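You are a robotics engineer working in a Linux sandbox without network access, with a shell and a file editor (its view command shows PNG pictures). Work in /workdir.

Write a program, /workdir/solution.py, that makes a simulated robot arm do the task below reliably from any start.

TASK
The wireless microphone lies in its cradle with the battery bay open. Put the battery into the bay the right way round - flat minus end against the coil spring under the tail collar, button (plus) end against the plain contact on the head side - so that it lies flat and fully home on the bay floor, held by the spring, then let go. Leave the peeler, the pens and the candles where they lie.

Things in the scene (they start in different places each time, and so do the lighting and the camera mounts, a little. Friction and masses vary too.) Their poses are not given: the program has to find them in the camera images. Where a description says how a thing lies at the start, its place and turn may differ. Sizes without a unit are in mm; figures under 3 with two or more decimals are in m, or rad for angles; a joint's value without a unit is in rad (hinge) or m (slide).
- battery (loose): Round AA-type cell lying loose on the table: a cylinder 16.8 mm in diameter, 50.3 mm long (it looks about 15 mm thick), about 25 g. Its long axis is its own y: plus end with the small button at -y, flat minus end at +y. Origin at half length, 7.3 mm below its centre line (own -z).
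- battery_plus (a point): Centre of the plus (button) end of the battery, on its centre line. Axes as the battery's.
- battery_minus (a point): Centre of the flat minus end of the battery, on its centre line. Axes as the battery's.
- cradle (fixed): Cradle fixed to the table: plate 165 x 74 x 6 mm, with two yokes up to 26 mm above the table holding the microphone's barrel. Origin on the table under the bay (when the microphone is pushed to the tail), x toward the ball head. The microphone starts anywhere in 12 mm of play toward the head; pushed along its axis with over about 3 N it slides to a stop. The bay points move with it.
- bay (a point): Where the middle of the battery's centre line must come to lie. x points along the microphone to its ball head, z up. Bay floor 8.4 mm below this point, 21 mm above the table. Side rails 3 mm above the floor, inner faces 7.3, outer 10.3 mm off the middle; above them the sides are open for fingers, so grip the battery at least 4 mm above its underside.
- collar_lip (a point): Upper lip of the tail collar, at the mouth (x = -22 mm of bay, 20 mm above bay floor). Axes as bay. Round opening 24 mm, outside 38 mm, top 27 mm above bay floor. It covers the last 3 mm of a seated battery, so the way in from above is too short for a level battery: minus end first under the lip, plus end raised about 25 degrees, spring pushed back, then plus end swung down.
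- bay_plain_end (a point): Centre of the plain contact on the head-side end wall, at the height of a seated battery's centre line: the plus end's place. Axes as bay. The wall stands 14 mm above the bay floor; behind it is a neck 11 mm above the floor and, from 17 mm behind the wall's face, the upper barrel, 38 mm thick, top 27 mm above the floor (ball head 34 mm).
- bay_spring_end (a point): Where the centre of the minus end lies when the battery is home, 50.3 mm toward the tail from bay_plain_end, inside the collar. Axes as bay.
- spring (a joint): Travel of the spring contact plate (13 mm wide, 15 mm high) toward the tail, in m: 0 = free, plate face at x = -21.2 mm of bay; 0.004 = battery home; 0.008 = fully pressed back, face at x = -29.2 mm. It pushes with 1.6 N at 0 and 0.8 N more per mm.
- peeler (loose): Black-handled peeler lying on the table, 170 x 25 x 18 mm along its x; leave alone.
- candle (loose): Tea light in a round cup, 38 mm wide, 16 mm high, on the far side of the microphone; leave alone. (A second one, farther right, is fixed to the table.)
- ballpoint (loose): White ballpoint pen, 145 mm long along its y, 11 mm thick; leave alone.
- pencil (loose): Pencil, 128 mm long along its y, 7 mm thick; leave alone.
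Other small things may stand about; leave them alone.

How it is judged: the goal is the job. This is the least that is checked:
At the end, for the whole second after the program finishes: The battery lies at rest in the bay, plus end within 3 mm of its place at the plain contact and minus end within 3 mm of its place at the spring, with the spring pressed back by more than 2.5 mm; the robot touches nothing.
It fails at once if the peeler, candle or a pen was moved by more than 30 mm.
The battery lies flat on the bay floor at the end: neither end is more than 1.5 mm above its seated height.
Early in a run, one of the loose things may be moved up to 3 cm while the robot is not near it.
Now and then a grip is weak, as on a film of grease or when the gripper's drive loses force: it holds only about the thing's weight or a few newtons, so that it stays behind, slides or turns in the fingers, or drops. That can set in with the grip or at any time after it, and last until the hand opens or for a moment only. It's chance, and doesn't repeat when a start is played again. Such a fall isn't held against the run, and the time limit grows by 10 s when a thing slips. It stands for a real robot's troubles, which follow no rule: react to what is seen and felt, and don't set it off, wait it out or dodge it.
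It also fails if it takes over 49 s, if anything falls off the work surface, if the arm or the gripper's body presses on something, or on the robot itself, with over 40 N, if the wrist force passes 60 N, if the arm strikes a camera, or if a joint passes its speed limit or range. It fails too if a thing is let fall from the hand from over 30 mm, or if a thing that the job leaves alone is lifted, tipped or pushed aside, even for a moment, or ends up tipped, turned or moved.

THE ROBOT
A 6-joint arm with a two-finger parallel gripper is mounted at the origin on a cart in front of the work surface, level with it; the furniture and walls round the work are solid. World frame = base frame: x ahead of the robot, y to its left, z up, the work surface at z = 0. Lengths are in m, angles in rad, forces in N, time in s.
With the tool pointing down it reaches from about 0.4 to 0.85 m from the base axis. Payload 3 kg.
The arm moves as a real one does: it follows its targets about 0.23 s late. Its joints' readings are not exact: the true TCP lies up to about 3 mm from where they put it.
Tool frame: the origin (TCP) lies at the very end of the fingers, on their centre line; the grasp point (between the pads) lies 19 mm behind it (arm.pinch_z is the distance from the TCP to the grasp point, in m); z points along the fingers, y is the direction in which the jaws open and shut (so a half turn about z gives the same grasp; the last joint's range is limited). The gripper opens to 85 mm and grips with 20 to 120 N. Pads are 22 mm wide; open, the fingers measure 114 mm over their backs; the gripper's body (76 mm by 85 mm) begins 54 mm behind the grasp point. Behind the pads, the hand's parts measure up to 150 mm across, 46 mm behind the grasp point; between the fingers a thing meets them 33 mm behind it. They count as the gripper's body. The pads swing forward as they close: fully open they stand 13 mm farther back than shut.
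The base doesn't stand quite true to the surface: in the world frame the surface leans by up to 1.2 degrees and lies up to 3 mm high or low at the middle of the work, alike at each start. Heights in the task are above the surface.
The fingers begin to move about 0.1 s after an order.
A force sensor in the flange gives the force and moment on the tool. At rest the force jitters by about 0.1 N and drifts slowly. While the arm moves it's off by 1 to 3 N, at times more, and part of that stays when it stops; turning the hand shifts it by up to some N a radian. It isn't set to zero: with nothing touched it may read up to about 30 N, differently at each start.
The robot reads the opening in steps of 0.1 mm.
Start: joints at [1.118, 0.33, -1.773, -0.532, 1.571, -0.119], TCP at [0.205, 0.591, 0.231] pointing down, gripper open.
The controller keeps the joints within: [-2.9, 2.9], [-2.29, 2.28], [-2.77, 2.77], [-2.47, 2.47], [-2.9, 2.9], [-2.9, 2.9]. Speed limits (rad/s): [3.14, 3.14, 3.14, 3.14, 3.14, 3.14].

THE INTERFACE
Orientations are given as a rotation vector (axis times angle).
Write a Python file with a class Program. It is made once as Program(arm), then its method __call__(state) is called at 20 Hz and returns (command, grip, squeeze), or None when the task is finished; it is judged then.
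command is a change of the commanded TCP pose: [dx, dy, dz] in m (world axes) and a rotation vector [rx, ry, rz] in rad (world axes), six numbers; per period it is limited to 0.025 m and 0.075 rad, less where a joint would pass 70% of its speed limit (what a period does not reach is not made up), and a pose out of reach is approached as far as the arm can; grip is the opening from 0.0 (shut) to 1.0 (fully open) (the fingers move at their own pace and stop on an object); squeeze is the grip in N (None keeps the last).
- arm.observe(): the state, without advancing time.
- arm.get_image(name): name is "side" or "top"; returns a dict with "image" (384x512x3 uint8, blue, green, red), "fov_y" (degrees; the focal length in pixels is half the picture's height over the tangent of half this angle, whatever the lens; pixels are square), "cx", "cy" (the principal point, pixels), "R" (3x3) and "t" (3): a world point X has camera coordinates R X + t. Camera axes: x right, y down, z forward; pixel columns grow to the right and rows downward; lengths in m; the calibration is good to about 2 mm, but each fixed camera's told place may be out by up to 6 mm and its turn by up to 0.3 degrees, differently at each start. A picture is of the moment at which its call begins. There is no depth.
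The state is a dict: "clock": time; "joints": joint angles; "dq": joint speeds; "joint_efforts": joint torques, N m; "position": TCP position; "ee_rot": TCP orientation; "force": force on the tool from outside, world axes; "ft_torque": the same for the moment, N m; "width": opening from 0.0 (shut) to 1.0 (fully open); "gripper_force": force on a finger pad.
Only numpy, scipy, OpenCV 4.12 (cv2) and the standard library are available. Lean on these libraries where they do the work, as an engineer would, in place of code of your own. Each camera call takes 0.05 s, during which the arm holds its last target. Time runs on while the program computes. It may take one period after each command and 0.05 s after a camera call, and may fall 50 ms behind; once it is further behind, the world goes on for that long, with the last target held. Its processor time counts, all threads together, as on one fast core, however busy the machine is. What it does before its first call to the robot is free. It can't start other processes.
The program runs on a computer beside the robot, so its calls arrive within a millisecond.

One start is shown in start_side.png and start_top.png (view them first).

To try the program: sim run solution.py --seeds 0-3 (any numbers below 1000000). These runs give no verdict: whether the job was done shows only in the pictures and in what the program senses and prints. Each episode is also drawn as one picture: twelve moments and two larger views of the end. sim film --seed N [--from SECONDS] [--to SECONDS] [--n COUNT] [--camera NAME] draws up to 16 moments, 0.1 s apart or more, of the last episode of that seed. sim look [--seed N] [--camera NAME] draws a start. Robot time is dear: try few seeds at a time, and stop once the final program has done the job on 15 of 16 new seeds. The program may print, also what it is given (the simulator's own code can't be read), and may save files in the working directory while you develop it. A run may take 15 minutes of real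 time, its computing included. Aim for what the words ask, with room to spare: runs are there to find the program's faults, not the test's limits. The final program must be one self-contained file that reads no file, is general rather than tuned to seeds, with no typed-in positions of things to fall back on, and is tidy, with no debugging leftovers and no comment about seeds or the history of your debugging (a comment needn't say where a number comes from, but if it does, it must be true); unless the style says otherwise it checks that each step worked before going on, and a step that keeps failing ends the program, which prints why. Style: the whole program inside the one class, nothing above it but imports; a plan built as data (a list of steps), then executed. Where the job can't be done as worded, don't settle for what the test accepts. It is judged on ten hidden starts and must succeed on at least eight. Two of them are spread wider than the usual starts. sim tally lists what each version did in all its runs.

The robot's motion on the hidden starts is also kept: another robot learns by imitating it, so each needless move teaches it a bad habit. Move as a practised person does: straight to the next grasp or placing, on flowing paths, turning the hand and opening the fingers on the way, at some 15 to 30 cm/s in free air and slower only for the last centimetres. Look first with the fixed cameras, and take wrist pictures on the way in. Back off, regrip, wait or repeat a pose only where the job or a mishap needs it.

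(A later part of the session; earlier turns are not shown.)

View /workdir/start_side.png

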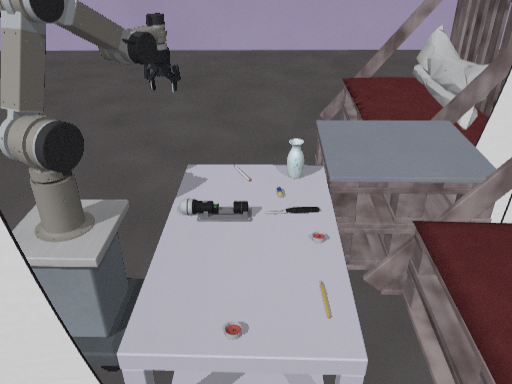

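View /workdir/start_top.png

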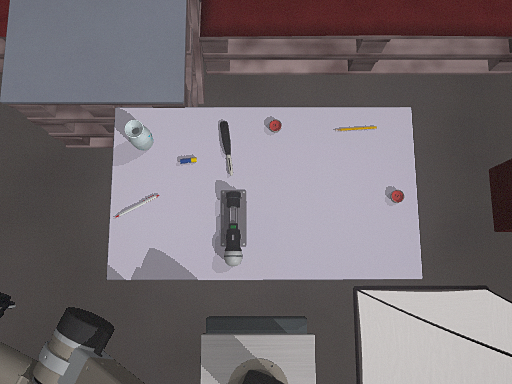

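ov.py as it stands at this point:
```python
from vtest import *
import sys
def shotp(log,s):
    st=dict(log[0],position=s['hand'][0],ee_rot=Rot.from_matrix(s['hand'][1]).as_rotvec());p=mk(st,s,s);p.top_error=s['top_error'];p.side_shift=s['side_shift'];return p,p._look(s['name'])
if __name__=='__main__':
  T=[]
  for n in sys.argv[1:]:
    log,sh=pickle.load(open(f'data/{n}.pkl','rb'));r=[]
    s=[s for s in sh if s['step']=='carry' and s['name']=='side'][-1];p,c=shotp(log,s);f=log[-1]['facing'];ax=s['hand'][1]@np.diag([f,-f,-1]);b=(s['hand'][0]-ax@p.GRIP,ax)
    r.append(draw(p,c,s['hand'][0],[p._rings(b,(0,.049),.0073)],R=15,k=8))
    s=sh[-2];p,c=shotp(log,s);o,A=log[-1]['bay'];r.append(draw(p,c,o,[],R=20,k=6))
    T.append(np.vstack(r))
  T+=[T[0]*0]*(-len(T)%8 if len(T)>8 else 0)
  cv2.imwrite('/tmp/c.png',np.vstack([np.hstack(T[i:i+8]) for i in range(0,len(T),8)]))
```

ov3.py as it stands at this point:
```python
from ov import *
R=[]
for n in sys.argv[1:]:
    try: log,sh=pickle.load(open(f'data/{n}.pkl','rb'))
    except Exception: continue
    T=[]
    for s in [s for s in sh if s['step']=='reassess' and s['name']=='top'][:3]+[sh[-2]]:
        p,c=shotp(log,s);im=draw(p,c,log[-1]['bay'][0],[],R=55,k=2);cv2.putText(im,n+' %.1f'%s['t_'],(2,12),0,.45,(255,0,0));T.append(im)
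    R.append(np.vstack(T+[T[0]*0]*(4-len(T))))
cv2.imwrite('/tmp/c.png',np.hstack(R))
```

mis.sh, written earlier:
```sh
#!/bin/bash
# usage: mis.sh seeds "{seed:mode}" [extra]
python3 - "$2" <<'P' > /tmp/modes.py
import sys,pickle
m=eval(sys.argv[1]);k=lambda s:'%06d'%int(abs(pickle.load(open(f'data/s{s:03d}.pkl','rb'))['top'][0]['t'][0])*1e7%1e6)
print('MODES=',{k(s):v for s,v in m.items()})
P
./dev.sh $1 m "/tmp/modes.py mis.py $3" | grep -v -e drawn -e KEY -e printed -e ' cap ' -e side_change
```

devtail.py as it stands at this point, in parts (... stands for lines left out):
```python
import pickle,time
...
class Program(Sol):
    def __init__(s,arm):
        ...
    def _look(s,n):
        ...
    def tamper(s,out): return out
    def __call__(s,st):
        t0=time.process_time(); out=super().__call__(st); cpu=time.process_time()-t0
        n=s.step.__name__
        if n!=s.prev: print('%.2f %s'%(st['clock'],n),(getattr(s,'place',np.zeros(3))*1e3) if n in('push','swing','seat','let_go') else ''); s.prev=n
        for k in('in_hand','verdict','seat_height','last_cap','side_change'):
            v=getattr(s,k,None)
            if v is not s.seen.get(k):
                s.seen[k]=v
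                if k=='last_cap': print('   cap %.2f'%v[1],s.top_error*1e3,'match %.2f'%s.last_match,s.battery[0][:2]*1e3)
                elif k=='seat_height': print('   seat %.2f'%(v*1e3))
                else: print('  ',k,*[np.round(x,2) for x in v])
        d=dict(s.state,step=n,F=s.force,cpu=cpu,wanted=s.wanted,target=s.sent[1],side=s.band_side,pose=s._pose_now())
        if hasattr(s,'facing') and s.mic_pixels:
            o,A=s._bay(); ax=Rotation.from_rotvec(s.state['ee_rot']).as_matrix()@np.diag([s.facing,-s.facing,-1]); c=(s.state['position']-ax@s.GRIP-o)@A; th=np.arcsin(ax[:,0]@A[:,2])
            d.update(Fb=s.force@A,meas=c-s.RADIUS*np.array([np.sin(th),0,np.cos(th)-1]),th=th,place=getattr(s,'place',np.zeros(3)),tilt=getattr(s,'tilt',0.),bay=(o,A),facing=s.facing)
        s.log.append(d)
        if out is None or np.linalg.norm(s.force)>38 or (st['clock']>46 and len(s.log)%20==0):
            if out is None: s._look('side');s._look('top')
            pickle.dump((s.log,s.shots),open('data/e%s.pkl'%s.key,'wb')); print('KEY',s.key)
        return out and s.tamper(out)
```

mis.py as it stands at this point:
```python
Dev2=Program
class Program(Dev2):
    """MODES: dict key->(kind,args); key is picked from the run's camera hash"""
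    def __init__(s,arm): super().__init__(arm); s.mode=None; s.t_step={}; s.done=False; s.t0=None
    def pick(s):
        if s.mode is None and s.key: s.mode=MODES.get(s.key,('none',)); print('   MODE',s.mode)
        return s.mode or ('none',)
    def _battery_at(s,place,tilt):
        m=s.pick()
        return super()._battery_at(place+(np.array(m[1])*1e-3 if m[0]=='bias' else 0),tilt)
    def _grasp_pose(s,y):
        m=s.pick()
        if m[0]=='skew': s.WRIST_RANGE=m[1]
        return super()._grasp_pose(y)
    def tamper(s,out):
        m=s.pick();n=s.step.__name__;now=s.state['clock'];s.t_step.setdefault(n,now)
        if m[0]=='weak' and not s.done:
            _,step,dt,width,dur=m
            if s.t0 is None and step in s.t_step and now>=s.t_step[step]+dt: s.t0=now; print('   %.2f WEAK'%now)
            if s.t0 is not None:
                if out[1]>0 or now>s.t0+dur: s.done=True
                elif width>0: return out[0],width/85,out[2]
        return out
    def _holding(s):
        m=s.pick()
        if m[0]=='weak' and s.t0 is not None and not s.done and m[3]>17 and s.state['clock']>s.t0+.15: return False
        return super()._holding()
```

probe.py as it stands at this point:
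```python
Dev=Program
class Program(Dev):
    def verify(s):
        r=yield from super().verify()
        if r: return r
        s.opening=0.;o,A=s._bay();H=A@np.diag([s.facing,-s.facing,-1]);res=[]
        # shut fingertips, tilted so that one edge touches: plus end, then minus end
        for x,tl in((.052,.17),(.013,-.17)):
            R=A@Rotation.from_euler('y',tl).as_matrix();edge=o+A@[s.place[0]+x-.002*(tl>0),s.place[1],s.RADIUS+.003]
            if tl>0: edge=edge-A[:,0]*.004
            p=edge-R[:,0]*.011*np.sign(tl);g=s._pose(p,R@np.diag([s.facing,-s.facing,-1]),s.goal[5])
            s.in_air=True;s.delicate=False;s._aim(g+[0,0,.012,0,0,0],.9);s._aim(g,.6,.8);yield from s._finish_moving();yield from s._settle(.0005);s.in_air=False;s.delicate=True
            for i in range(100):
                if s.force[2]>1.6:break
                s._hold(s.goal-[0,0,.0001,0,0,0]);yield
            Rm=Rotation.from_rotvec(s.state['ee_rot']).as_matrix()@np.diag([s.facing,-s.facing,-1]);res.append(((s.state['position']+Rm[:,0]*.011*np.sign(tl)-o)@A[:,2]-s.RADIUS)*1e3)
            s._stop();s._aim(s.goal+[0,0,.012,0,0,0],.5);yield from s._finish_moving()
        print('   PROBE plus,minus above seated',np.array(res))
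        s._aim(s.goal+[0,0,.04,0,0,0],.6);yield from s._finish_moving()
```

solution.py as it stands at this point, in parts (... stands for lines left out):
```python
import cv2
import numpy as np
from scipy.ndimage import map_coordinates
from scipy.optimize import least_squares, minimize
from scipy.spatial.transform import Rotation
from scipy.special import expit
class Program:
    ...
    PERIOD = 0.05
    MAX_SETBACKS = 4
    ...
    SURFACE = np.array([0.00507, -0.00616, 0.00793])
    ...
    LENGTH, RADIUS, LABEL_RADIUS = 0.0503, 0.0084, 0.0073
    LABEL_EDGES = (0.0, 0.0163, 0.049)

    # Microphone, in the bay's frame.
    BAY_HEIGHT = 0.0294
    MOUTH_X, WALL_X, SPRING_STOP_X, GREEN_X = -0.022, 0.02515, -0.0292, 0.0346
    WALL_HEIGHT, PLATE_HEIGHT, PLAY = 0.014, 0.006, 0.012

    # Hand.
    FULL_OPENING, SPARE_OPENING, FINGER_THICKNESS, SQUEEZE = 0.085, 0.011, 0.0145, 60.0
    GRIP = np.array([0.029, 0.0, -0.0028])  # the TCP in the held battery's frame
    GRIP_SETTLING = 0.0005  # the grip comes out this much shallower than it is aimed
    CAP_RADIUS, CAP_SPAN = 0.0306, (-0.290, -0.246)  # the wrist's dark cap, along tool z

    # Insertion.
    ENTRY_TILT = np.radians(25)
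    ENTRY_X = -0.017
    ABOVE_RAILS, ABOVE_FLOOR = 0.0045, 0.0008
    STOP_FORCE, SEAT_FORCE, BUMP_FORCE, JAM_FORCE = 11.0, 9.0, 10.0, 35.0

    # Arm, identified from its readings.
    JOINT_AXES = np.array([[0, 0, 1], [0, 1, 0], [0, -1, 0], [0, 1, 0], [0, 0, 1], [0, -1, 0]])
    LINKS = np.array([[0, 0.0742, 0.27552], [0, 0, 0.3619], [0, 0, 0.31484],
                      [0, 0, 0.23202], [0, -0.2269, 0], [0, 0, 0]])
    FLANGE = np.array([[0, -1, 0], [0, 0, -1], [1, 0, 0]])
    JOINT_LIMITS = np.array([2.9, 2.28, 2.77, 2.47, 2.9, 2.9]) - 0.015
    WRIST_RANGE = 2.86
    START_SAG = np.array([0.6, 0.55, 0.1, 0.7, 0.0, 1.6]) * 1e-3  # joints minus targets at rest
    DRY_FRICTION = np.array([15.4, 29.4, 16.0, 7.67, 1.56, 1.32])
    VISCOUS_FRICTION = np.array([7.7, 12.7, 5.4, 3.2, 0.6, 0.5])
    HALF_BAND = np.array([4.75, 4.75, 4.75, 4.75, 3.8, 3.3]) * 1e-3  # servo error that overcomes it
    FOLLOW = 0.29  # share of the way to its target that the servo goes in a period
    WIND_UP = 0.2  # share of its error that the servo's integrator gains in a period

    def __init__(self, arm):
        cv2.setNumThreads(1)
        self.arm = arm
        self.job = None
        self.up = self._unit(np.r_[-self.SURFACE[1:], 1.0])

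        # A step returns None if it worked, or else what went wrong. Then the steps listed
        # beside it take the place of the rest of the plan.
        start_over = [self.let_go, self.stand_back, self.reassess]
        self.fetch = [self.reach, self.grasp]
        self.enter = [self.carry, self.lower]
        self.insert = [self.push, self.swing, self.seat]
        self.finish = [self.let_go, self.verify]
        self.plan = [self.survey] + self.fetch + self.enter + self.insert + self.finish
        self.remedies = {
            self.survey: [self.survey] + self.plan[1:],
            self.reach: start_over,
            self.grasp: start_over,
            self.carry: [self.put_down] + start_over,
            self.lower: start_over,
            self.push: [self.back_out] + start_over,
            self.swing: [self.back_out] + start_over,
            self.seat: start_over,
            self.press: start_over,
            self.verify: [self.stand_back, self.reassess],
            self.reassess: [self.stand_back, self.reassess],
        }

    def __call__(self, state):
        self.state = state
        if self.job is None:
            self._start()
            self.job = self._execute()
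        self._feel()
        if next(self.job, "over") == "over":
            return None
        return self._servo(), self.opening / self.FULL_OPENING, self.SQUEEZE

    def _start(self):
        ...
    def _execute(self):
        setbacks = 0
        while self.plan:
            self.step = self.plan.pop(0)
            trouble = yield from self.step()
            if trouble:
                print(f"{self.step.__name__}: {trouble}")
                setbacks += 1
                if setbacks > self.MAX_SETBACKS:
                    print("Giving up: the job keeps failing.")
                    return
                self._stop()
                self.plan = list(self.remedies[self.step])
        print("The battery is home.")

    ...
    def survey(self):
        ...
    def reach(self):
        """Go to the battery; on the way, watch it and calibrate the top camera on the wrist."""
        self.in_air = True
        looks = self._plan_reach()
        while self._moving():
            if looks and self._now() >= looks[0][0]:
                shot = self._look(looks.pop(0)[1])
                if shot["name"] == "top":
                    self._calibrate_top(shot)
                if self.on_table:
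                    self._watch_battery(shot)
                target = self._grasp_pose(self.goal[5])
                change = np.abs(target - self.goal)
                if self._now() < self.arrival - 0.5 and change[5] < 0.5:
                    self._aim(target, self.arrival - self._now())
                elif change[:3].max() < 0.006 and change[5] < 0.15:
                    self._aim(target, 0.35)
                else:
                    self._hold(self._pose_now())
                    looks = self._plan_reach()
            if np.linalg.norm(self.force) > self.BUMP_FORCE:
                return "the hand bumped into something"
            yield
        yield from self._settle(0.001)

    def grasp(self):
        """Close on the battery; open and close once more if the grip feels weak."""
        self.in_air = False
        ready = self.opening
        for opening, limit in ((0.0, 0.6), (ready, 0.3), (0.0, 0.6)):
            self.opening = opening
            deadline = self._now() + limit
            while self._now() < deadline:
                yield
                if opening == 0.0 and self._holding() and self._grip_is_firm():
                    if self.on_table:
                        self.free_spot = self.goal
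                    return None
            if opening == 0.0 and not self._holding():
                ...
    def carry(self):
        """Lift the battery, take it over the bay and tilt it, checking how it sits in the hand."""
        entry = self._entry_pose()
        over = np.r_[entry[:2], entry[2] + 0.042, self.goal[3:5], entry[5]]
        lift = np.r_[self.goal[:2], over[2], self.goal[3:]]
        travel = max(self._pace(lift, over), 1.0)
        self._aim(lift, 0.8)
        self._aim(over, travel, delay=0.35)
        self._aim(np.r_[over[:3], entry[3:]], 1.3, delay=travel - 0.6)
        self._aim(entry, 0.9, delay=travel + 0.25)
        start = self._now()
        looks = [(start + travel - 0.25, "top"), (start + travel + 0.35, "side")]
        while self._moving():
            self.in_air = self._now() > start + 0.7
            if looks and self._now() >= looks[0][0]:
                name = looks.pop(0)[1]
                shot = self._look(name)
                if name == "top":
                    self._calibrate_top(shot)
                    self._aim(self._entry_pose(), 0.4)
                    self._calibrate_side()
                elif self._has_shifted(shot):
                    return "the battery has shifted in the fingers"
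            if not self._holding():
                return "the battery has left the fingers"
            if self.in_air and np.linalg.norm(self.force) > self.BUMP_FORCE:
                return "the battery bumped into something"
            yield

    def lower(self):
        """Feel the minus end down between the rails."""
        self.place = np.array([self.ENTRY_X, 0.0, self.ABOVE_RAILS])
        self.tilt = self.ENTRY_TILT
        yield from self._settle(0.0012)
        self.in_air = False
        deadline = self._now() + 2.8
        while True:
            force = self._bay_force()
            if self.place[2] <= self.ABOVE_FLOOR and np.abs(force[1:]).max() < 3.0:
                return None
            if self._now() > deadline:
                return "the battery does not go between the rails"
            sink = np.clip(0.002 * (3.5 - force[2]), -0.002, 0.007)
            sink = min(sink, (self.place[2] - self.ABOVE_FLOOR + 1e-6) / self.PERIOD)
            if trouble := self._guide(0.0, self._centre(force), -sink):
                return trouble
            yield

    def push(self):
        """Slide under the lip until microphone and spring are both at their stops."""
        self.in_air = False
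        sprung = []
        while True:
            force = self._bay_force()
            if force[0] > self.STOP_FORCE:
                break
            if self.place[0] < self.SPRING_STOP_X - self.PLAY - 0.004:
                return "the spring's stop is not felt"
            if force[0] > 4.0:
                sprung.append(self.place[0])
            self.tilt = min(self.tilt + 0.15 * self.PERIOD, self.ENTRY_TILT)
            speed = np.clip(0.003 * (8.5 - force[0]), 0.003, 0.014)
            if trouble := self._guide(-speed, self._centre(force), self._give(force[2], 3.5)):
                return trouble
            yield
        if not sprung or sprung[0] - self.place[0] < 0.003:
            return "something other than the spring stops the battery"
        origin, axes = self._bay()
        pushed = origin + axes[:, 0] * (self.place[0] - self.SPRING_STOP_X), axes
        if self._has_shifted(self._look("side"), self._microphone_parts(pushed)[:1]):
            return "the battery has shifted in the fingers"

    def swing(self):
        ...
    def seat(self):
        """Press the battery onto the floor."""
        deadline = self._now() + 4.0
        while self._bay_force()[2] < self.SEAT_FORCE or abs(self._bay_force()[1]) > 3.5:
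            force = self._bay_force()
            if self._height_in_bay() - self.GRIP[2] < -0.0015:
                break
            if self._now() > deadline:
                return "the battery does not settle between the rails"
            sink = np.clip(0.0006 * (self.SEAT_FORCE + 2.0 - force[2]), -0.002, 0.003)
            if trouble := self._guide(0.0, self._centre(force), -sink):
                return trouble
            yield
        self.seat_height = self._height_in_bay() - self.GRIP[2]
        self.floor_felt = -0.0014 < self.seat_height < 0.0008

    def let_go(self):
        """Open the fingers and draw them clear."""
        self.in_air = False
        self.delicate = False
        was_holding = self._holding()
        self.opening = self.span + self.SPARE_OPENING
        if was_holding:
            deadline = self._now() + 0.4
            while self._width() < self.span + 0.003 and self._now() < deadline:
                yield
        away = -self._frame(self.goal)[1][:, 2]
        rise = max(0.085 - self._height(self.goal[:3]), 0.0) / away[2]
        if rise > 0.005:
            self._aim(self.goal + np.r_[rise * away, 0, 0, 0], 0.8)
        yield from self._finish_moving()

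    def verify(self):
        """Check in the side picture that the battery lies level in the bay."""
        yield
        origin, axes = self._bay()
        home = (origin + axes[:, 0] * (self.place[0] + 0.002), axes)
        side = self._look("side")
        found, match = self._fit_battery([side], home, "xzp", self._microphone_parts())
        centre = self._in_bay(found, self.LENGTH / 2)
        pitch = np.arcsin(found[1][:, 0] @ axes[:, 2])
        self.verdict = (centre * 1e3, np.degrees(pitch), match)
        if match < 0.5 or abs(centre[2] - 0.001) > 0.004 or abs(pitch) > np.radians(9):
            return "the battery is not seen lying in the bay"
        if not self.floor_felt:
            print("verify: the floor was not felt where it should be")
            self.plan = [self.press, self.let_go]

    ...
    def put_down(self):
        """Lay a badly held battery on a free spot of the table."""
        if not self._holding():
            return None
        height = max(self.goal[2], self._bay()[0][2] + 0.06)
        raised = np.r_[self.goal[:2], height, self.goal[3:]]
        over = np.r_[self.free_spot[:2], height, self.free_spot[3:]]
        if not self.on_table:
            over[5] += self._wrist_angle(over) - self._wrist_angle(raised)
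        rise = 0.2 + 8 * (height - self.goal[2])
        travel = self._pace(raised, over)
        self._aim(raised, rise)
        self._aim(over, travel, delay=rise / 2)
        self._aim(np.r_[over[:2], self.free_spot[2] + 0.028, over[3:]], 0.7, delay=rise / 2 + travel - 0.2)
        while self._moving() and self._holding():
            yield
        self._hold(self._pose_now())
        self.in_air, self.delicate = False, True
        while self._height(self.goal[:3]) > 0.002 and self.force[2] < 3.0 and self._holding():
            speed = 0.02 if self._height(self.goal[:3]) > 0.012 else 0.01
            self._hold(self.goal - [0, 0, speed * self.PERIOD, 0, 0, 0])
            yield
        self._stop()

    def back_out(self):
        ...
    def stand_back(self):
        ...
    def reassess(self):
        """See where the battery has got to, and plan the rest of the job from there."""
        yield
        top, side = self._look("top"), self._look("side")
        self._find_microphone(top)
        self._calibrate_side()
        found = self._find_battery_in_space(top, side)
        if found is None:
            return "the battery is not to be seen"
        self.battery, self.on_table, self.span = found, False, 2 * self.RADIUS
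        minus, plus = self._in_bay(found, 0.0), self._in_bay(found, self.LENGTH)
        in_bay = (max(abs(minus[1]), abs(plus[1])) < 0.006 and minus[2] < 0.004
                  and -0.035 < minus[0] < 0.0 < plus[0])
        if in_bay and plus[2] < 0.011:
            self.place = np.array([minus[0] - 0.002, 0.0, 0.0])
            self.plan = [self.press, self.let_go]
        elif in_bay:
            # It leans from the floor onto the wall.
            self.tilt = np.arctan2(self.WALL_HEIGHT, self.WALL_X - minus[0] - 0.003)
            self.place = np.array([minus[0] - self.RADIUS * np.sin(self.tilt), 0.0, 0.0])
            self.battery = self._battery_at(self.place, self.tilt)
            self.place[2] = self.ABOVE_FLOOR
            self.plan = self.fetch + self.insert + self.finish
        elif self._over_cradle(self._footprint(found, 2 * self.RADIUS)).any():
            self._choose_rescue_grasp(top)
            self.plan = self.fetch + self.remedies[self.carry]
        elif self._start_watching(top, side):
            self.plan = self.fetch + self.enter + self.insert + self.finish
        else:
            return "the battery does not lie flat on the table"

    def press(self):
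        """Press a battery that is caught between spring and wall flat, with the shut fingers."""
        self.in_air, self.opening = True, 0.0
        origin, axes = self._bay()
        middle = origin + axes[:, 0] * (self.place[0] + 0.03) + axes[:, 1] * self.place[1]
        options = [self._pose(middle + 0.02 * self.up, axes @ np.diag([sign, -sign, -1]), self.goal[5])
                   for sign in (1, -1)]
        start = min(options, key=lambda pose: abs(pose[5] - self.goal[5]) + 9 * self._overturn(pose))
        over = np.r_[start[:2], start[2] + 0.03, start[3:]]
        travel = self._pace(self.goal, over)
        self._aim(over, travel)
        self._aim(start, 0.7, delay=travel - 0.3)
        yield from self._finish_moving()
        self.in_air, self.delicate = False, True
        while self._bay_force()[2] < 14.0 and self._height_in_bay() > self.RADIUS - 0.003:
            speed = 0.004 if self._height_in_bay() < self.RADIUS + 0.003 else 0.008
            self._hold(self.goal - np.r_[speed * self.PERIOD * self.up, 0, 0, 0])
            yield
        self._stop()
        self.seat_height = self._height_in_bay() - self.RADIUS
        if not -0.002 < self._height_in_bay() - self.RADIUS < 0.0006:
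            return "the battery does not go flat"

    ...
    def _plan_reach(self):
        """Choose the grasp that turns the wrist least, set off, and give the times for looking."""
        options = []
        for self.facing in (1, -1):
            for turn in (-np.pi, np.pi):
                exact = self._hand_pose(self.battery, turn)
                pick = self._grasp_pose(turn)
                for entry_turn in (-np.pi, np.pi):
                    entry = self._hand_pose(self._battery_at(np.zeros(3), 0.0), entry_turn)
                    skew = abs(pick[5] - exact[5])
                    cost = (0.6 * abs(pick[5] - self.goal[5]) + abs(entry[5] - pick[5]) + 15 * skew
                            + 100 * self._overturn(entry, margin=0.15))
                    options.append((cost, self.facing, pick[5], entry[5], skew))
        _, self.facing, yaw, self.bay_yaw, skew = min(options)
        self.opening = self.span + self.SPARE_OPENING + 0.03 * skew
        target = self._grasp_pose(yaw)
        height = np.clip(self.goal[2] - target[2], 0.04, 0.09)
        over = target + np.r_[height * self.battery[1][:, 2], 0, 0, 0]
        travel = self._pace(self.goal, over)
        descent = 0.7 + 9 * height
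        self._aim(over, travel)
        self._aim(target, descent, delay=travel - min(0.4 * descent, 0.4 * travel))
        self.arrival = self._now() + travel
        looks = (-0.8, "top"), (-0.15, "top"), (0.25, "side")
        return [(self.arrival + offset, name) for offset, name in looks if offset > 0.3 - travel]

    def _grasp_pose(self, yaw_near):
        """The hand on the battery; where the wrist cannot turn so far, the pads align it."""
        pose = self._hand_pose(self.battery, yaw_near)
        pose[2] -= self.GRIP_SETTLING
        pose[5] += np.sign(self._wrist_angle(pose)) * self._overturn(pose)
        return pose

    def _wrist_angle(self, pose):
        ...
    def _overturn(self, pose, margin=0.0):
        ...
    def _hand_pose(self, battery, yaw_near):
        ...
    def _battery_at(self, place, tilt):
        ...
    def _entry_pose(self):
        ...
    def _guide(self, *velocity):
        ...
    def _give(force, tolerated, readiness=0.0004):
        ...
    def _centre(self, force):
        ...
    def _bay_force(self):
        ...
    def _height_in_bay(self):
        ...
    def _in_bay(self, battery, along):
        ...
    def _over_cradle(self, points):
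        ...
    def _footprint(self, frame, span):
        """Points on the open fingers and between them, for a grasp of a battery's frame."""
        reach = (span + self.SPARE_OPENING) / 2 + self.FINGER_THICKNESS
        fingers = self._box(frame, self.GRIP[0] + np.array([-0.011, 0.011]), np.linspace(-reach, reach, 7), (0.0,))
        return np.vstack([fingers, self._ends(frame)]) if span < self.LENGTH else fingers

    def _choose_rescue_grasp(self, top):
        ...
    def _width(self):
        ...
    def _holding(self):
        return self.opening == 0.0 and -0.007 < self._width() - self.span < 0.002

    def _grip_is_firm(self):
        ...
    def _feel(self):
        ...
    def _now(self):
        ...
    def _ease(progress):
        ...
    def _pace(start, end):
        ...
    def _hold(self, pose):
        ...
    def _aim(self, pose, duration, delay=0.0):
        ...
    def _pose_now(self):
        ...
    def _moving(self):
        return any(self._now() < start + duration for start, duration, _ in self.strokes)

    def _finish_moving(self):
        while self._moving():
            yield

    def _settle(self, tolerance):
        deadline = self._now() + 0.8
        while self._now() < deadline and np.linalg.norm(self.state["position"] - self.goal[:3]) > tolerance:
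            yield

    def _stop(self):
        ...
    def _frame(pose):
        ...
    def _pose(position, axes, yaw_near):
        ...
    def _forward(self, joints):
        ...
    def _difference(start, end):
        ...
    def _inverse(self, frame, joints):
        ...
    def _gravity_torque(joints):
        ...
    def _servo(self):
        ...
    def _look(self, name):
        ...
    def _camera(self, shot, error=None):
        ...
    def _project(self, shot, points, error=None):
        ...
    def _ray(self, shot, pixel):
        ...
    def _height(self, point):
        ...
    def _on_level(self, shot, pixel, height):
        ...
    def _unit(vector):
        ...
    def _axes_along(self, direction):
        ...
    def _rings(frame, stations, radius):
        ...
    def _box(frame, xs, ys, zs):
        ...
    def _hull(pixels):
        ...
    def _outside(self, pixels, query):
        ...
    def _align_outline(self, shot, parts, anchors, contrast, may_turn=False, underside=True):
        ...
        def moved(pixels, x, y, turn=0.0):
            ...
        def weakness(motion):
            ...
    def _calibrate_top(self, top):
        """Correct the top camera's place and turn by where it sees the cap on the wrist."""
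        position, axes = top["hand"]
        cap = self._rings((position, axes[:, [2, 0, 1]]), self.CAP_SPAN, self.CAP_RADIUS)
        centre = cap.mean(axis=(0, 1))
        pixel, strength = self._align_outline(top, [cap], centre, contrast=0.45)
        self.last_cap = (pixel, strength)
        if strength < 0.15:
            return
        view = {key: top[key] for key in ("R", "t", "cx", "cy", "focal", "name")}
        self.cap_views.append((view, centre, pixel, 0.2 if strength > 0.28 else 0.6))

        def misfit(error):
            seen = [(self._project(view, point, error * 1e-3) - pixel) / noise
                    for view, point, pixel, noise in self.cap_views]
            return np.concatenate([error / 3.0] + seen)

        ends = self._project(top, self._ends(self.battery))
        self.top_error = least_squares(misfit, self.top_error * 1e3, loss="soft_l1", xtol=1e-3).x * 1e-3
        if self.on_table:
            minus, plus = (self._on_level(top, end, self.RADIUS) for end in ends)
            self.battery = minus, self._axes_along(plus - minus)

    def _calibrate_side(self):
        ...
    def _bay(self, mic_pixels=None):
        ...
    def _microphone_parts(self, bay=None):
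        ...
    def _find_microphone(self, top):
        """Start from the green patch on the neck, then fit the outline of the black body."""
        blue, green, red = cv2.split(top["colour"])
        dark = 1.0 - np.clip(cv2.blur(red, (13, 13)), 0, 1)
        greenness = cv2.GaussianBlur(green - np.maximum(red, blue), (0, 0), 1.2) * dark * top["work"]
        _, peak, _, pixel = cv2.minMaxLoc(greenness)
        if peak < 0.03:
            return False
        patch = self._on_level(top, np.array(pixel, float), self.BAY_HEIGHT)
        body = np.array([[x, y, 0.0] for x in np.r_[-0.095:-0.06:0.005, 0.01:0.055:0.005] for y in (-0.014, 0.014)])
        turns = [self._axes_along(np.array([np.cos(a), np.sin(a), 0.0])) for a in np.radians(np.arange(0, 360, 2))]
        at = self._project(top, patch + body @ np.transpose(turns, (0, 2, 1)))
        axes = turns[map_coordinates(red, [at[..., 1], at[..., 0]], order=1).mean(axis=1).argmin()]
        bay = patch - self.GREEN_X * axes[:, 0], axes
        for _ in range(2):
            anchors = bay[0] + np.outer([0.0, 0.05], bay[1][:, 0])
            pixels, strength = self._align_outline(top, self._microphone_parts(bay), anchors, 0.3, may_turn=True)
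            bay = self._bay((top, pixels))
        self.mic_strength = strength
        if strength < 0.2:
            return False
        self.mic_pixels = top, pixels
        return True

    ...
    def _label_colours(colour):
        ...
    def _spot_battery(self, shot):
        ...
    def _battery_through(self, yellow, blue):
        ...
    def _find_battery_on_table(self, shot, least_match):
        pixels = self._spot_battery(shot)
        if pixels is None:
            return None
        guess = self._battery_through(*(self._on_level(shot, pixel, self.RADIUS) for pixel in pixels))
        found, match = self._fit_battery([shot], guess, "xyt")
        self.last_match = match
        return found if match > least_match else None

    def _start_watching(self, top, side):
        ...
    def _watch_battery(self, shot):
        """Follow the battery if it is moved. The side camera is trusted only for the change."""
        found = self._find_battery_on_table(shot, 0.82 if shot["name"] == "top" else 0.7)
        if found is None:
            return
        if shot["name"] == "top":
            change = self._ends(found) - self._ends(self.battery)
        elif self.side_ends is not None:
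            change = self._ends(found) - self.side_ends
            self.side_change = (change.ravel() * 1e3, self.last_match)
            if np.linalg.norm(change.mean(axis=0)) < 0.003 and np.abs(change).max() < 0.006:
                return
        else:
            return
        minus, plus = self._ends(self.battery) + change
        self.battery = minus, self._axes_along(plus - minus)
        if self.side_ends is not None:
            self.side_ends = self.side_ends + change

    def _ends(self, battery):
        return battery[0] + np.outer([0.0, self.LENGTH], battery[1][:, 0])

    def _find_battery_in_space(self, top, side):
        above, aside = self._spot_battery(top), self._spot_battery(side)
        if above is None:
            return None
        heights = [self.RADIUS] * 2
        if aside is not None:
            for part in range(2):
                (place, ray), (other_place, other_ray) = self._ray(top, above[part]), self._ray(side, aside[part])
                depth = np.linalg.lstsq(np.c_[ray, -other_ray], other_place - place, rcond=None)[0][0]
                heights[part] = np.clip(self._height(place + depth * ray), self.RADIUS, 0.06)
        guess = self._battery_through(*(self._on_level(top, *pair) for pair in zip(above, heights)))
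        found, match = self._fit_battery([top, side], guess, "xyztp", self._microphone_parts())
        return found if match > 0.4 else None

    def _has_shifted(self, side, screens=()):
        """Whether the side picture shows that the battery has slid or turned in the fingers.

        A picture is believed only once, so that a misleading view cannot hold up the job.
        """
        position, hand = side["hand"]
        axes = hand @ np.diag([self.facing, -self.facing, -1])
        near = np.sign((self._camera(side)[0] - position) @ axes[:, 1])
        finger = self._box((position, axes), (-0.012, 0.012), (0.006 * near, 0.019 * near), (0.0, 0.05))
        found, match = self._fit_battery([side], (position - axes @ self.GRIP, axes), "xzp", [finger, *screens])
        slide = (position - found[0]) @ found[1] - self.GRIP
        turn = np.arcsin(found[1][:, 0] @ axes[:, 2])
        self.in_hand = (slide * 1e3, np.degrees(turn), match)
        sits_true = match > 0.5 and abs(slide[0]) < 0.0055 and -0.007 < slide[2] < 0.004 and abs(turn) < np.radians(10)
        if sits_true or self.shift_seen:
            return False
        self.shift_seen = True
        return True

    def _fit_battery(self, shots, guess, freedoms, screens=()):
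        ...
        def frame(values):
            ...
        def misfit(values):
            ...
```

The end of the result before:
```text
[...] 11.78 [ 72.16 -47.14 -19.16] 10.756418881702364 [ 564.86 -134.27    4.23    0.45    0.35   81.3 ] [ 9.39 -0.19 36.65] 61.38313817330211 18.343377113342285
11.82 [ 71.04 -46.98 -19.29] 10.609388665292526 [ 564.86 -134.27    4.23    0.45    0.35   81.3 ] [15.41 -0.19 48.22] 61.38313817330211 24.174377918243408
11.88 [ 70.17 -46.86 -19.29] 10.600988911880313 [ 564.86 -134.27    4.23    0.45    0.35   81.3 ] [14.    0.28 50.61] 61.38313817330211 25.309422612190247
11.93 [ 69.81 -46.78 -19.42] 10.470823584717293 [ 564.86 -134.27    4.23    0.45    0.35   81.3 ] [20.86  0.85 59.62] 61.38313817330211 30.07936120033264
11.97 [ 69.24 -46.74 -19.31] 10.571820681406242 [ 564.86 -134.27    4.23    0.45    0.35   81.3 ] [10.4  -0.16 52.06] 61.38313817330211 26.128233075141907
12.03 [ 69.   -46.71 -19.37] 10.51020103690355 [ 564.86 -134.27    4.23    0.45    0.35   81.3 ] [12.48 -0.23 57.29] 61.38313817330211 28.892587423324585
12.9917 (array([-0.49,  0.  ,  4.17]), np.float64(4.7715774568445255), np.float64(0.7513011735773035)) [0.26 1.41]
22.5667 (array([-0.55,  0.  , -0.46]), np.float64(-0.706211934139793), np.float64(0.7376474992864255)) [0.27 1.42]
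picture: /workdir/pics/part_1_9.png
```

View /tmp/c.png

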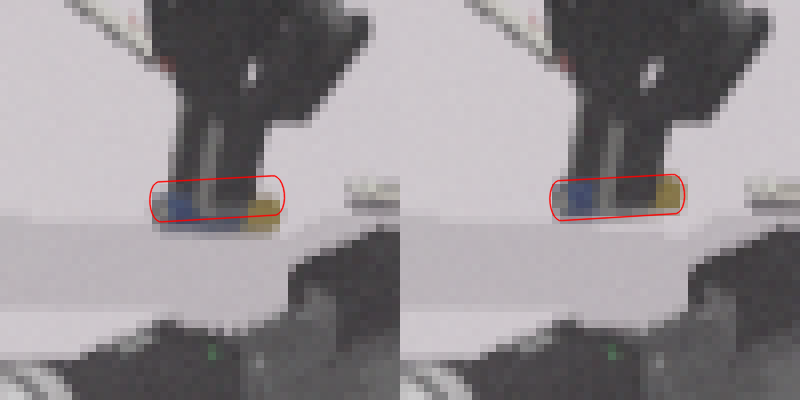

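```bash
cd /workdir; python3 - <<'E'
from ov import *
log,sh=pickle.load(open('data/m_9.pkl','rb'))
a,b=[s for s in sh if s['step']=='reassess'][:2];p,top=shotp(log,a);side=shotp(log,b)[1];p._find_microphone(top);f=p._find_battery_in_space(top,side);t=p._find_battery_on_table(top,0)
print(p._in_bay(f,0)*1e3,p._in_bay(f,.05)*1e3,'|',p._in_bay(t,0)*1e3,p._in_bay(t,.05)*1e3)
T=[draw(p,c,f[0],[p._rings(f,(0,.049),.0073)],R=30,k=6) for c in(top,side)]
for s in sh[-3:]:
    q,c=shotp(log,s);T.append(draw(p,c,f[0],[p._rings(t,(0,.049),.0073)],R=30,k=6))
cv2.imwrite('/tmp/c.png',np.hstack(T))
log,sh=pickle.load(open('data/m_8.pkl','rb'))
for l in log:
    if 11.1<l['clock']<12.2:print('%.2f'%l['clock'],l['step'],l['position']*1e3,l['pose'][:3]*1e3,l['F'],'%.1f %.1f'%(l['width']*85,l['gripper_force']))
E
```

View /tmp/c.png

View /tmp/a.png

```text
[  48.62  -40.4  -101.24] [  98.22  -36.5  -106.22] | [ 65.71 -46.21 -21.  ] [115.6  -42.92 -21.  ]
11.14 reach [530.08  57.75  11.2 ] [530.12  57.6    7.36] [-0.05  0.15 -1.14] 27.8 0.0
11.19 reach [530.06  57.76   9.98] [530.12  57.6    7.36] [-0.18  0.33 -0.19] 27.8 0.0
11.24 reach [530.05  57.75   9.14] [530.12  57.6    7.36] [-0.05  0.25 -0.61] 27.8 0.0
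11.29 reach [530.06  57.75   8.59] [530.12  57.6    7.36] [0.06 0.16 0.05] 27.8 0.0
11.34 grasp [530.06  57.75   8.24] [530.12  57.6    7.36] [ 0.32 -0.25  0.07] 27.8 0.0
11.39 grasp [530.06  57.75   8.01] [530.12  57.6    7.36] [ 0.25 -0.14 -0.44] 27.8 0.0
11.44 grasp [530.07  57.75   7.87] [530.12  57.6    7.36] [-0.14  0.06 -0.34] 27.8 0.0
11.49 grasp [530.07  57.75   7.77] [530.12  57.6    7.36] [ 0.4  -0.16 -0.4 ] 21.9 0.0
11.54 carry [530.14  57.76   7.78] [530.12  57.6    7.36] [-2.95 -0.26 10.04] 14.9 37.9
11.59 carry [530.38  57.74   7.97] [530.12  57.6    8.25] [ 0.08 -0.56  2.13] 14.0 58.7
11.64 carry [530.38  57.74   7.98] [530.12  57.6   10.76] [ 0.02 -0.73  1.95] 14.0 58.6
11.69 carry [530.37  57.74   7.97] [530.12  57.6   14.66] [ 0.04 -0.5   2.04] 14.0 58.6
11.74 carry [530.38  57.74   7.97] [530.12  57.6   19.72] [ 0.24 -0.59  1.86] 14.0 58.6
11.79 carry [530.55  57.73   8.43] [530.12  57.6   25.7 ] [ 0.87 -0.93  0.01] 14.0 58.4
11.84 carry [530.54  57.73   9.72] [530.12  57.6   32.38] [-0.1  -0.09 -0.82] 16.1 10.6
11.89 carry [530.76  57.72  12.24] [530.12  57.6   39.52] [ 0.36 -0.37 -1.21] 16.7 1.3
11.94 carry [530.81  57.72  15.92] [530.64  57.42  46.89] [ 0.47 -0.07 -1.98] 14.0 17.8
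11.99 carry [530.74  57.73  20.47] [532.13  56.9   54.27] [-0.32  0.18 -1.68] 11.1 55.8
12.04 carry [531.22  57.71  25.98] [534.48  56.08  61.41] [-0.03 -0.58 -1.84] 11.0 55.8
12.09 carry [531.8   57.69  32.03] [537.59  55.    68.09] [-0.05  0.16 -2.2 ] 11.0 55.8
12.14 carry [531.85  57.69  38.01] [541.35  53.68  74.07] [-0.6  -0.18 -0.79] 11.0 55.8
12.19 carry [531.02  57.72  43.42] [545.66  52.18  79.13] [ 0.19 -0.5  -0.42] 11.0 55.8
```

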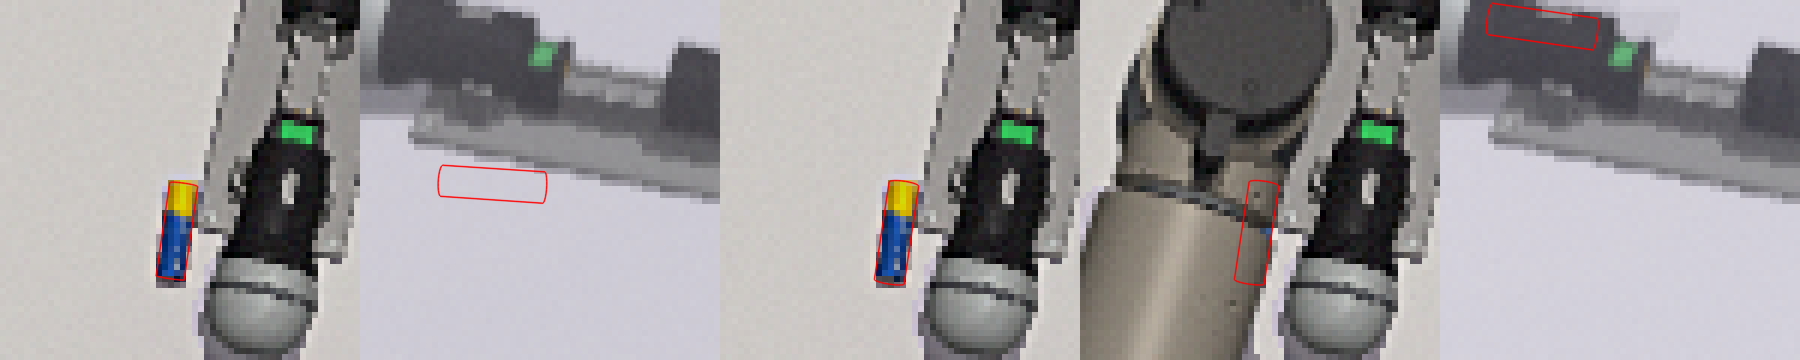

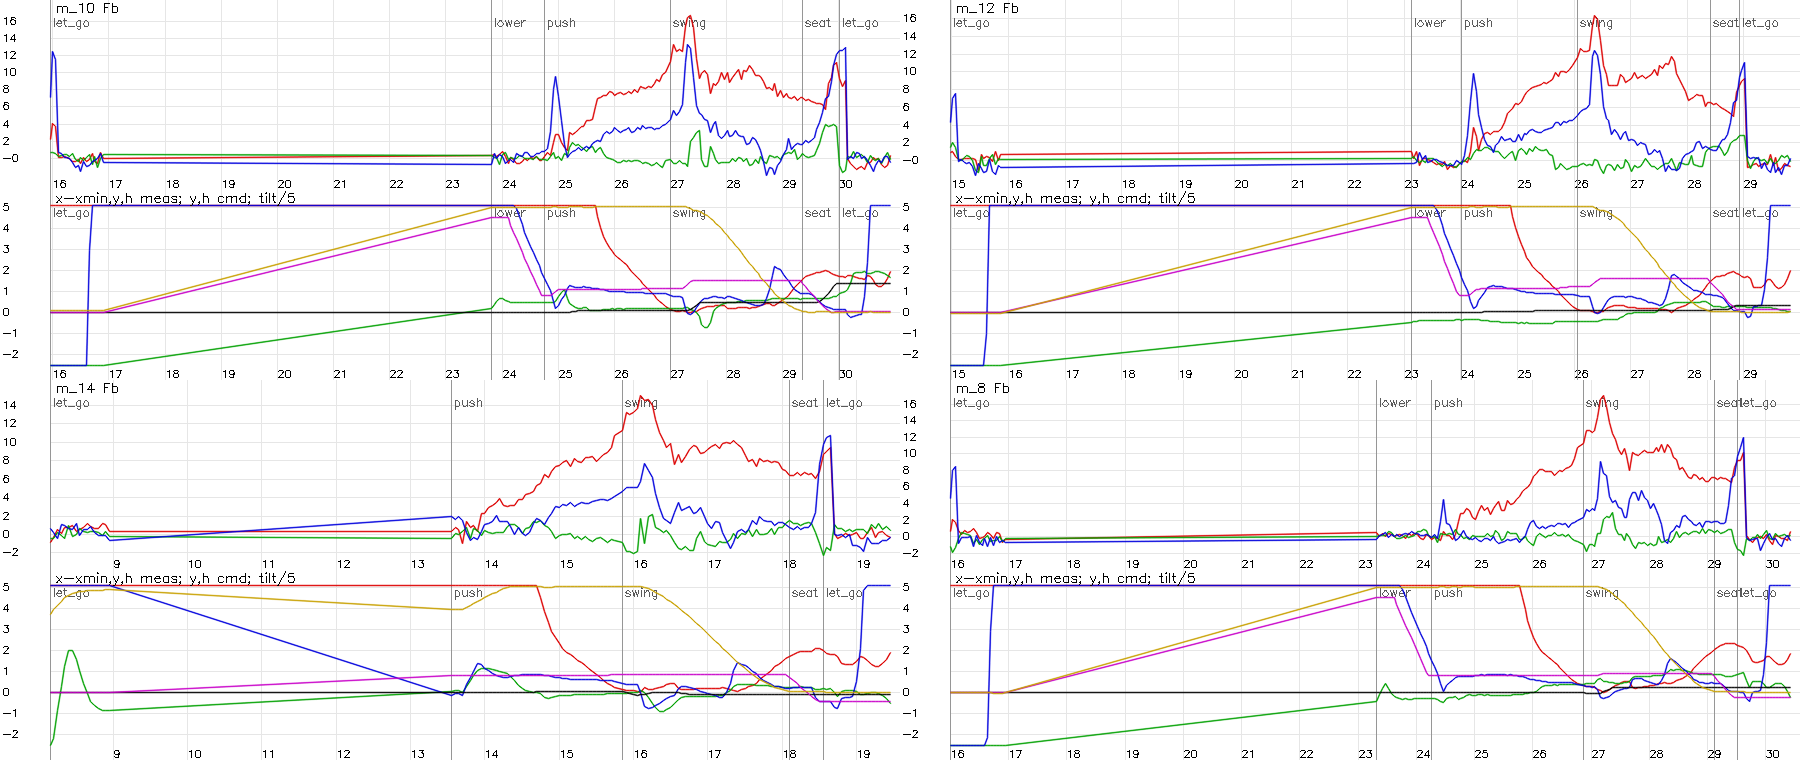

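```bash
cd /workdir; python3 - <<'E'
s=open('solution.py').read()
def rep(a,b,n=1):
    global s
    assert s.count(a)==n,(s.count(a),a); s=s.replace(a,b)
def block(a,b,new):
    global s
    i=s.index(a);j=s.index(b,i);s=s[:i]+new+s[j:]
for l in("        self.verdict = (centre * 1e3, np.degrees(pitch), match)\n","        self.last_cap = (pixel, strength)\n","        self.mic_strength = strength\n","        self.last_match = match\n","            self.side_change = (change.ravel() * 1e3, self.last_match)\n","        self.in_hand = (slide * 1e3, np.degrees(turn), match)\n","        self.seat_height = self._height_in_bay() - self.RADIUS\n"): rep(l,"")
rep('''        self.seat_height = self._height_in_bay() - self.GRIP[2]
        self.floor_felt = -0.0014 < self.seat_height < 0.0008''','''        self.floor_felt = -0.0014 < self._height_in_bay() - self.GRIP[2] < 0.0008''')
block("        # A step returns None","    def __call__",'''        # A step returns None if it worked, or else what went wrong; then its remedy takes the
        # place of the rest of the plan.
        self.fetch = [self.reach, self.grasp]
        self.bring = [self.carry, self.lower]
        self.insert = [self.push, self.swing, self.seat, self.let_go, self.verify]
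        self.start_over = [self.let_go, self.stand_back, self.reassess]
        self.plan = [self.survey] + self.fetch + self.bring + self.insert
        self.remedies = {
            self.survey: list(self.plan),
            self.reach: self.start_over,
            self.grasp: self.start_over,
            self.carry: [self.put_down] + self.start_over,
            self.lower: self.start_over,
            self.push: [self.back_out] + self.start_over,
            self.swing: [self.back_out] + self.start_over,
            self.seat: self.start_over,
            self.verify: [self.stand_back, self.reassess],
            self.put_down: self.start_over,
            self.reassess: [self.stand_back, self.reassess],
            self.press: self.start_over,
        }

''')
rep("self.plan = self.fetch + self.insert + self.finish","self.plan = self.fetch + self.insert")
rep("self.plan = self.fetch + self.enter + self.insert + self.finish","self.plan = self.fetch + self.bring + self.insert")
rep("self.fetch + self.remedies[self.carry]","self.fetch + [self.put_down] + self.start_over")
block("        looks = self._plan_reach()\n        while","    def grasp",'''        looks = self._plan_reach()
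        while not self._arrived(0.001):
            if looks and self._now() >= looks[0][0]:
                shot = self._look(looks.pop(0)[1])
                if shot["name"] == "top":
                    self._calibrate_top(shot)
                if self.on_table:
                    self._watch_battery(shot)
                target = self._grasp_pose(self.goal[5])
                distance, turn = np.linalg.norm(target[:3] - self.goal[:3]), abs(target[5] - self.goal[5])
                duration = 0.25 + 10 * distance + turn
                if self._now() + duration < self.straddle_time:
                    self._aim(target, min(2 * duration, self.straddle_time - self._now()))
                else:
                    self._hold(self._pose_now())
                    looks = self._plan_reach()
            if np.linalg.norm(self.force) > self.BUMP_FORCE:
                return "the hand bumped into something"
            yield

''')
block("        self.opening = self.span + self.SPARE_OPENING + 0.03","    def _grasp_pose",'''        self.opening = self._open_width(self.span) + 0.03 * skew
        target = self._grasp_pose(yaw)
        upward = np.r_[self.battery[1][:, 2], 0, 0, 0]
        height = np.clip(self.goal[2] - target[2], 0.04, 0.09)
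        travel = self._pace(self.goal, target + height * upward)
        descent = 0.45 + 9 * height
        descent_start = travel - 0.4 * min(descent, travel)
        self._aim(target + height * upward, travel)
        self._aim(target + 0.014 * upward, descent, delay=descent_start)
        self._aim(target, 0.7, delay=descent_start + descent - 0.3)
        self.straddle_time = self._now() + descent_start + descent - 0.1
        looks = (-0.8, "top"), (-0.15, "top"), (0.2, "side")
        return [(self._now() + travel + offset, name) for offset, name in looks if travel > max(0.3 - offset, 0.8)]

    def _open_width(self, span):
        return 1.25 * span + 0.007

''')
rep("self.opening = self.span + self.SPARE_OPENING\n","self.opening = self._open_width(self.span)\n")
rep("(span + self.SPARE_OPENING) / 2","self._open_width(span) / 2")
rep("FULL_OPENING, SPARE_OPENING, FINGER_THICKNESS, SQUEEZE = 0.085, 0.011, 0.0145, 60.0","FULL_OPENING, FINGER_THICKNESS, SQUEEZE = 0.085, 0.0145, 60.0")
block("    def _settle(","    def _stop",'''    def _arrived(self, tolerance):
        """Whether the strokes are over, and the arm has caught up or has had the time to."""
        end = max(start + duration for start, duration, _ in self.strokes)
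        near = np.linalg.norm(self.state["position"] - self.goal[:3]) < tolerance
        return self._now() > end + (0.0 if near else 0.8)

''')
rep("        yield from self._settle(0.0012)\n","")
rep('''        while self._moving():
            self.in_air = self._now() > start + 0.7''','''        while not self._arrived(0.0012):
            self.in_air = self._now() > start + 0.7''')
rep('''            if not self._holding():
                return "the battery has left the fingers"
            if self.in_air''','''            if trouble := self._grip_trouble():
                return trouble
            if self.in_air''')
rep('''        if not self._holding():
            return "the battery has left the fingers"
        if np.linalg''','''        if trouble := self._grip_trouble():
            return trouble
        if np.linalg''')
rep('''        return self.opening == 0.0 and -0.007 < self._width() - self.span < 0.002
''','''        return self.opening == 0.0 and 0.003 < self._width() < self.span + 0.002

    def _grip_trouble(self):
        """Squeezed at its middle the battery reads 14 mm wide, and less at the pads' very tips."""
        if self._width() < 0.0128:
            return "the battery has slid out of the pads"
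''')
rep('''        while self._moving() and self._holding():
            yield
''','''        while self._moving() and self._holding():
            if np.linalg.norm(self.force) > 2 * self.BUMP_FORCE:
                return "the battery is caught on something"
            yield
''')
rep('''        sprung = []
        while True:''','''        start, sprung = self._now(), []
        while True:''')
rep("speed = np.clip(0.003 * (8.5 - force[0]), 0.003, 0.014)","speed = np.clip(0.003 * (8.5 - force[0]), 0.003, 0.014) * self._ease((self._now() - start + 0.1) / 0.4)")
rep("0.0045, 0.0008","0.0045, 0.001")
block("    def _find_battery_in_space","    def _has_shifted",'''    def _find_battery_in_space(self, top, side):
        """The battery from both cameras. Where the side one cannot see it, it is taken to lie
        on the table behind the microphone."""
        above, aside = self._spot_battery(top), self._spot_battery(side)
        if above is not None and aside is not None:
            middles, gaps = [], []
            for pixel, other_pixel in zip(above, aside):
                (place, ray), (other_place, other_ray) = self._ray(top, pixel), self._ray(side, other_pixel)
                depths, gap = np.linalg.lstsq(np.c_[ray, -other_ray], other_place - place, rcond=None)[:2]
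                middles.append(place + depths[0] * ray)
                gaps.append(np.sqrt(gap[0]))
            if max(gaps) < 0.01:
                guess = self._battery_through(*middles)
                found, match = self._fit_battery([top, side], guess, "xyztp", self._microphone_parts())
                heights = self._height(self._ends(found))
                if match > 0.4 and 0.002 < heights.min() and heights.max() < 0.08:
                    return found
        return self._find_battery_on_table(top, 0.6)

''')
rep("            self.step = self.plan.pop(0)\n            trouble = yield from self.step()","            self.step = self.plan.pop(0)\n            trouble = yield from self.step()")
open('solution.py','w').write(s)
d=open('devtail.py').read()
i=d.index("        for k in('in_hand'");j=d.index("        d=dict(")
d=d[:i]+'''        if n=='let_go' and s.log and s.log[-1]['step'] in('seat','press'): print('   height %.2f'%((s._height_in_bay()-(s.GRIP[2] if s.log[-1]['step']=='seat' else s.RADIUS))*1e3))
        if s.opening==0 and n in('carry','lower','push','swing','seat','put_down') and s.log[-1]['step']!='grasp' and st['gripper_force']<45 and not s.seen.get(n): s.seen[n]=1; print('   %.2f pad force %.1f'%(st['clock'],st['gripper_force']))
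'''+d[j:]
d=d.replace("    def tamper","""    def _fit_battery(s,shots,g,fr,sc=()):
        f,m=super()._fit_battery(shots,g,fr,sc)
        if fr=='xzp': print('   fit',(s._ends(f).mean(0)-s._ends(g).mean(0))@g[1]*1e3,'%.1f %.2f'%(np.degrees(f[1][:,0]@g[1][:,2]),m))
        return f,m
    def tamper""")
open('devtail.py','w').write(d)
m=open('mis.py').read()
m+='''    def _grip_trouble(s):
        return 'dropped (emulated)' if not s._holding() else super()._grip_trouble()
'''
open('mis.py','w').write(m)
p=open('probe.py').read().replace("yield from s._finish_moving();yield from s._settle(.0005);","yield from s._finish_moving();yield from (None for _ in range(8));");open('probe.py','w').write(p)
E
./mis.sh 9 "{9:('weak','carry',1.9,20,99)}"; ./mis.sh 0-2 "{0:('skew',2.05),1:('weak','carry',2.3,20,99),2:('weak','carry',2.75,20,99)}"; python3 ov3.py m_9 m_0 m_1 m_2
```

View /tmp/c.png

```text
seed 9: ran (33.38 s, 0.23 s of it while the program computed)
  peaks (forces smoothed over 0.04 s; joint_speed as a share of its limit): {'wrist_N': 20.67, 'joint_speed': 0.53}
    0.00 survey 
       MODE ('weak', 'carry', 1.9, 20, 99)
    0.15 reach 
    3.95 grasp 
    4.20 carry 
       6.10 WEAK
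    carry: dropped (emulated)
    6.25 stand_back 
    8.55 reassess 
    8.60 reach 
    12.42 grasp 
    12.72 put_down 
    16.42 let_go [0. 0. 0.]
    17.37 stand_back 
    18.62 reassess 
    18.67 reach 
    21.97 grasp 
    22.22 carry 
       fit [ 0.07  0.   -0.07] 0.2 0.83
    24.72 lower 
    25.27 push [-17.11   0.     1.  ]
       fit [-1.31  0.   -0.62] -2.1 0.83
    27.97 swing [-39.53   0.     1.04]
    30.37 seat [-37.22   0.04   1.27]
    30.87 let_go [-37.22   0.04   0.04]
       height 0.11
    31.82 verify 
       fit [ 2.99 -0.    1.52] -2.7 0.74
    The battery is home.
1 run
seed 0: ran (16.55 s)
  peaks (forces smoothed over 0.04 s; joint_speed as a share of its limit): {'wrist_N': 16.28, 'joint_speed': 0.56}
    0.00 survey 
       MODE ('skew', 2.05)
    0.15 reach 
    5.15 grasp 
    5.45 carry 
       fit [1.35 0.   0.71] 1.5 0.89
    8.70 lower 
    9.25 push [-17.11   0.     1.  ]
       fit [0.41 0.   0.58] 0.5 0.75
    11.45 swing [-37.42   0.     1.01]
    13.75 seat [-35.42  -0.07   0.94]
    14.10 let_go [-35.42  -0.07   0.04]
       height -0.08
    15.05 verify 
       fit [5.61 0.   1.52] 2.1 0.84
    The battery is home.
seed 1: ran (33.5 s, 0.35 s of it while the program computed)
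  peaks (forces smoothed over 0.04 s; joint_speed as a share of its limit): {'wrist_N': 19.22, 'joint_speed': 0.38}
    0.00 survey 
       MODE ('weak', 'carry', 2.3, 20, 99)
    0.15 reach 
    4.35 grasp 
    4.60 carry 
       4.85 pad force 6.2
    carry: the battery has slid out of the pads
    5.00 put_down 
       5.00 pad force 0.8
    5.10 let_go [0. 0. 0.]
    5.90 stand_back 
       6.90 WEAK
    7.15 reassess 
    7.20 reach 
    9.95 grasp 
    10.20 carry 
       fit [-5.88 -0.    2.55] -9.9 0.87
    carry: the battery has shifted in the fingers
    12.40 put_down 
    16.80 let_go [0. 0. 0.]
    17.75 stand_back 
    19.00 reassess 
    19.05 reach 
    21.80 grasp 
    22.05 carry 
       fit [-3.39  0.   -0.01] 1.8 0.79
    25.40 lower 
    25.95 push [-17.11   0.     1.  ]
       fit [-3.5   0.    1.59] -2.9 0.73
    28.25 swing [-33.97   0.     1.  ]
    30.55 seat [-31.3    0.22   0.85]
    31.00 let_go [-31.3    0.18  -0.29]
       height -0.07
    31.95 verify 
       fit [ 2.1  -0.   -0.29] 4.6 0.87
    The battery is home.
seed 2: ran (23.43 s, 0.13 s of it while the program computed)
  peaks (forces smoothed over 0.04 s; joint_speed as a share of its limit): {'wrist_N': 20.55, 'joint_speed': 0.58}
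    0.00 survey 
       MODE ('weak', 'carry', 2.75, 20, 99)
    0.15 reach 
    3.75 grasp 
    4.00 carry 
       6.50 pad force 27.9
       6.75 WEAK
    carry: dropped (emulated)
    6.90 stand_back 
    8.85 reassess 
    8.90 reach 
    12.03 grasp 
    12.28 carry 
       fit [0.23 0.   0.86] 1.0 0.84
    15.23 lower 
    15.83 push [-17.11   0.     1.  ]
       fit [ 0.11 -0.    0.6 ] 1.2 0.80
    18.13 swing [-38.46   0.01   1.  ]
    20.48 seat [-36.08  -0.17   1.13]
    20.93 let_go [-36.08  -0.17   0.03]
       height 0.00
    21.93 verify 
       fit [ 5.3  -0.    1.79] 1.8 0.84
    The battery is home.
3 run
```

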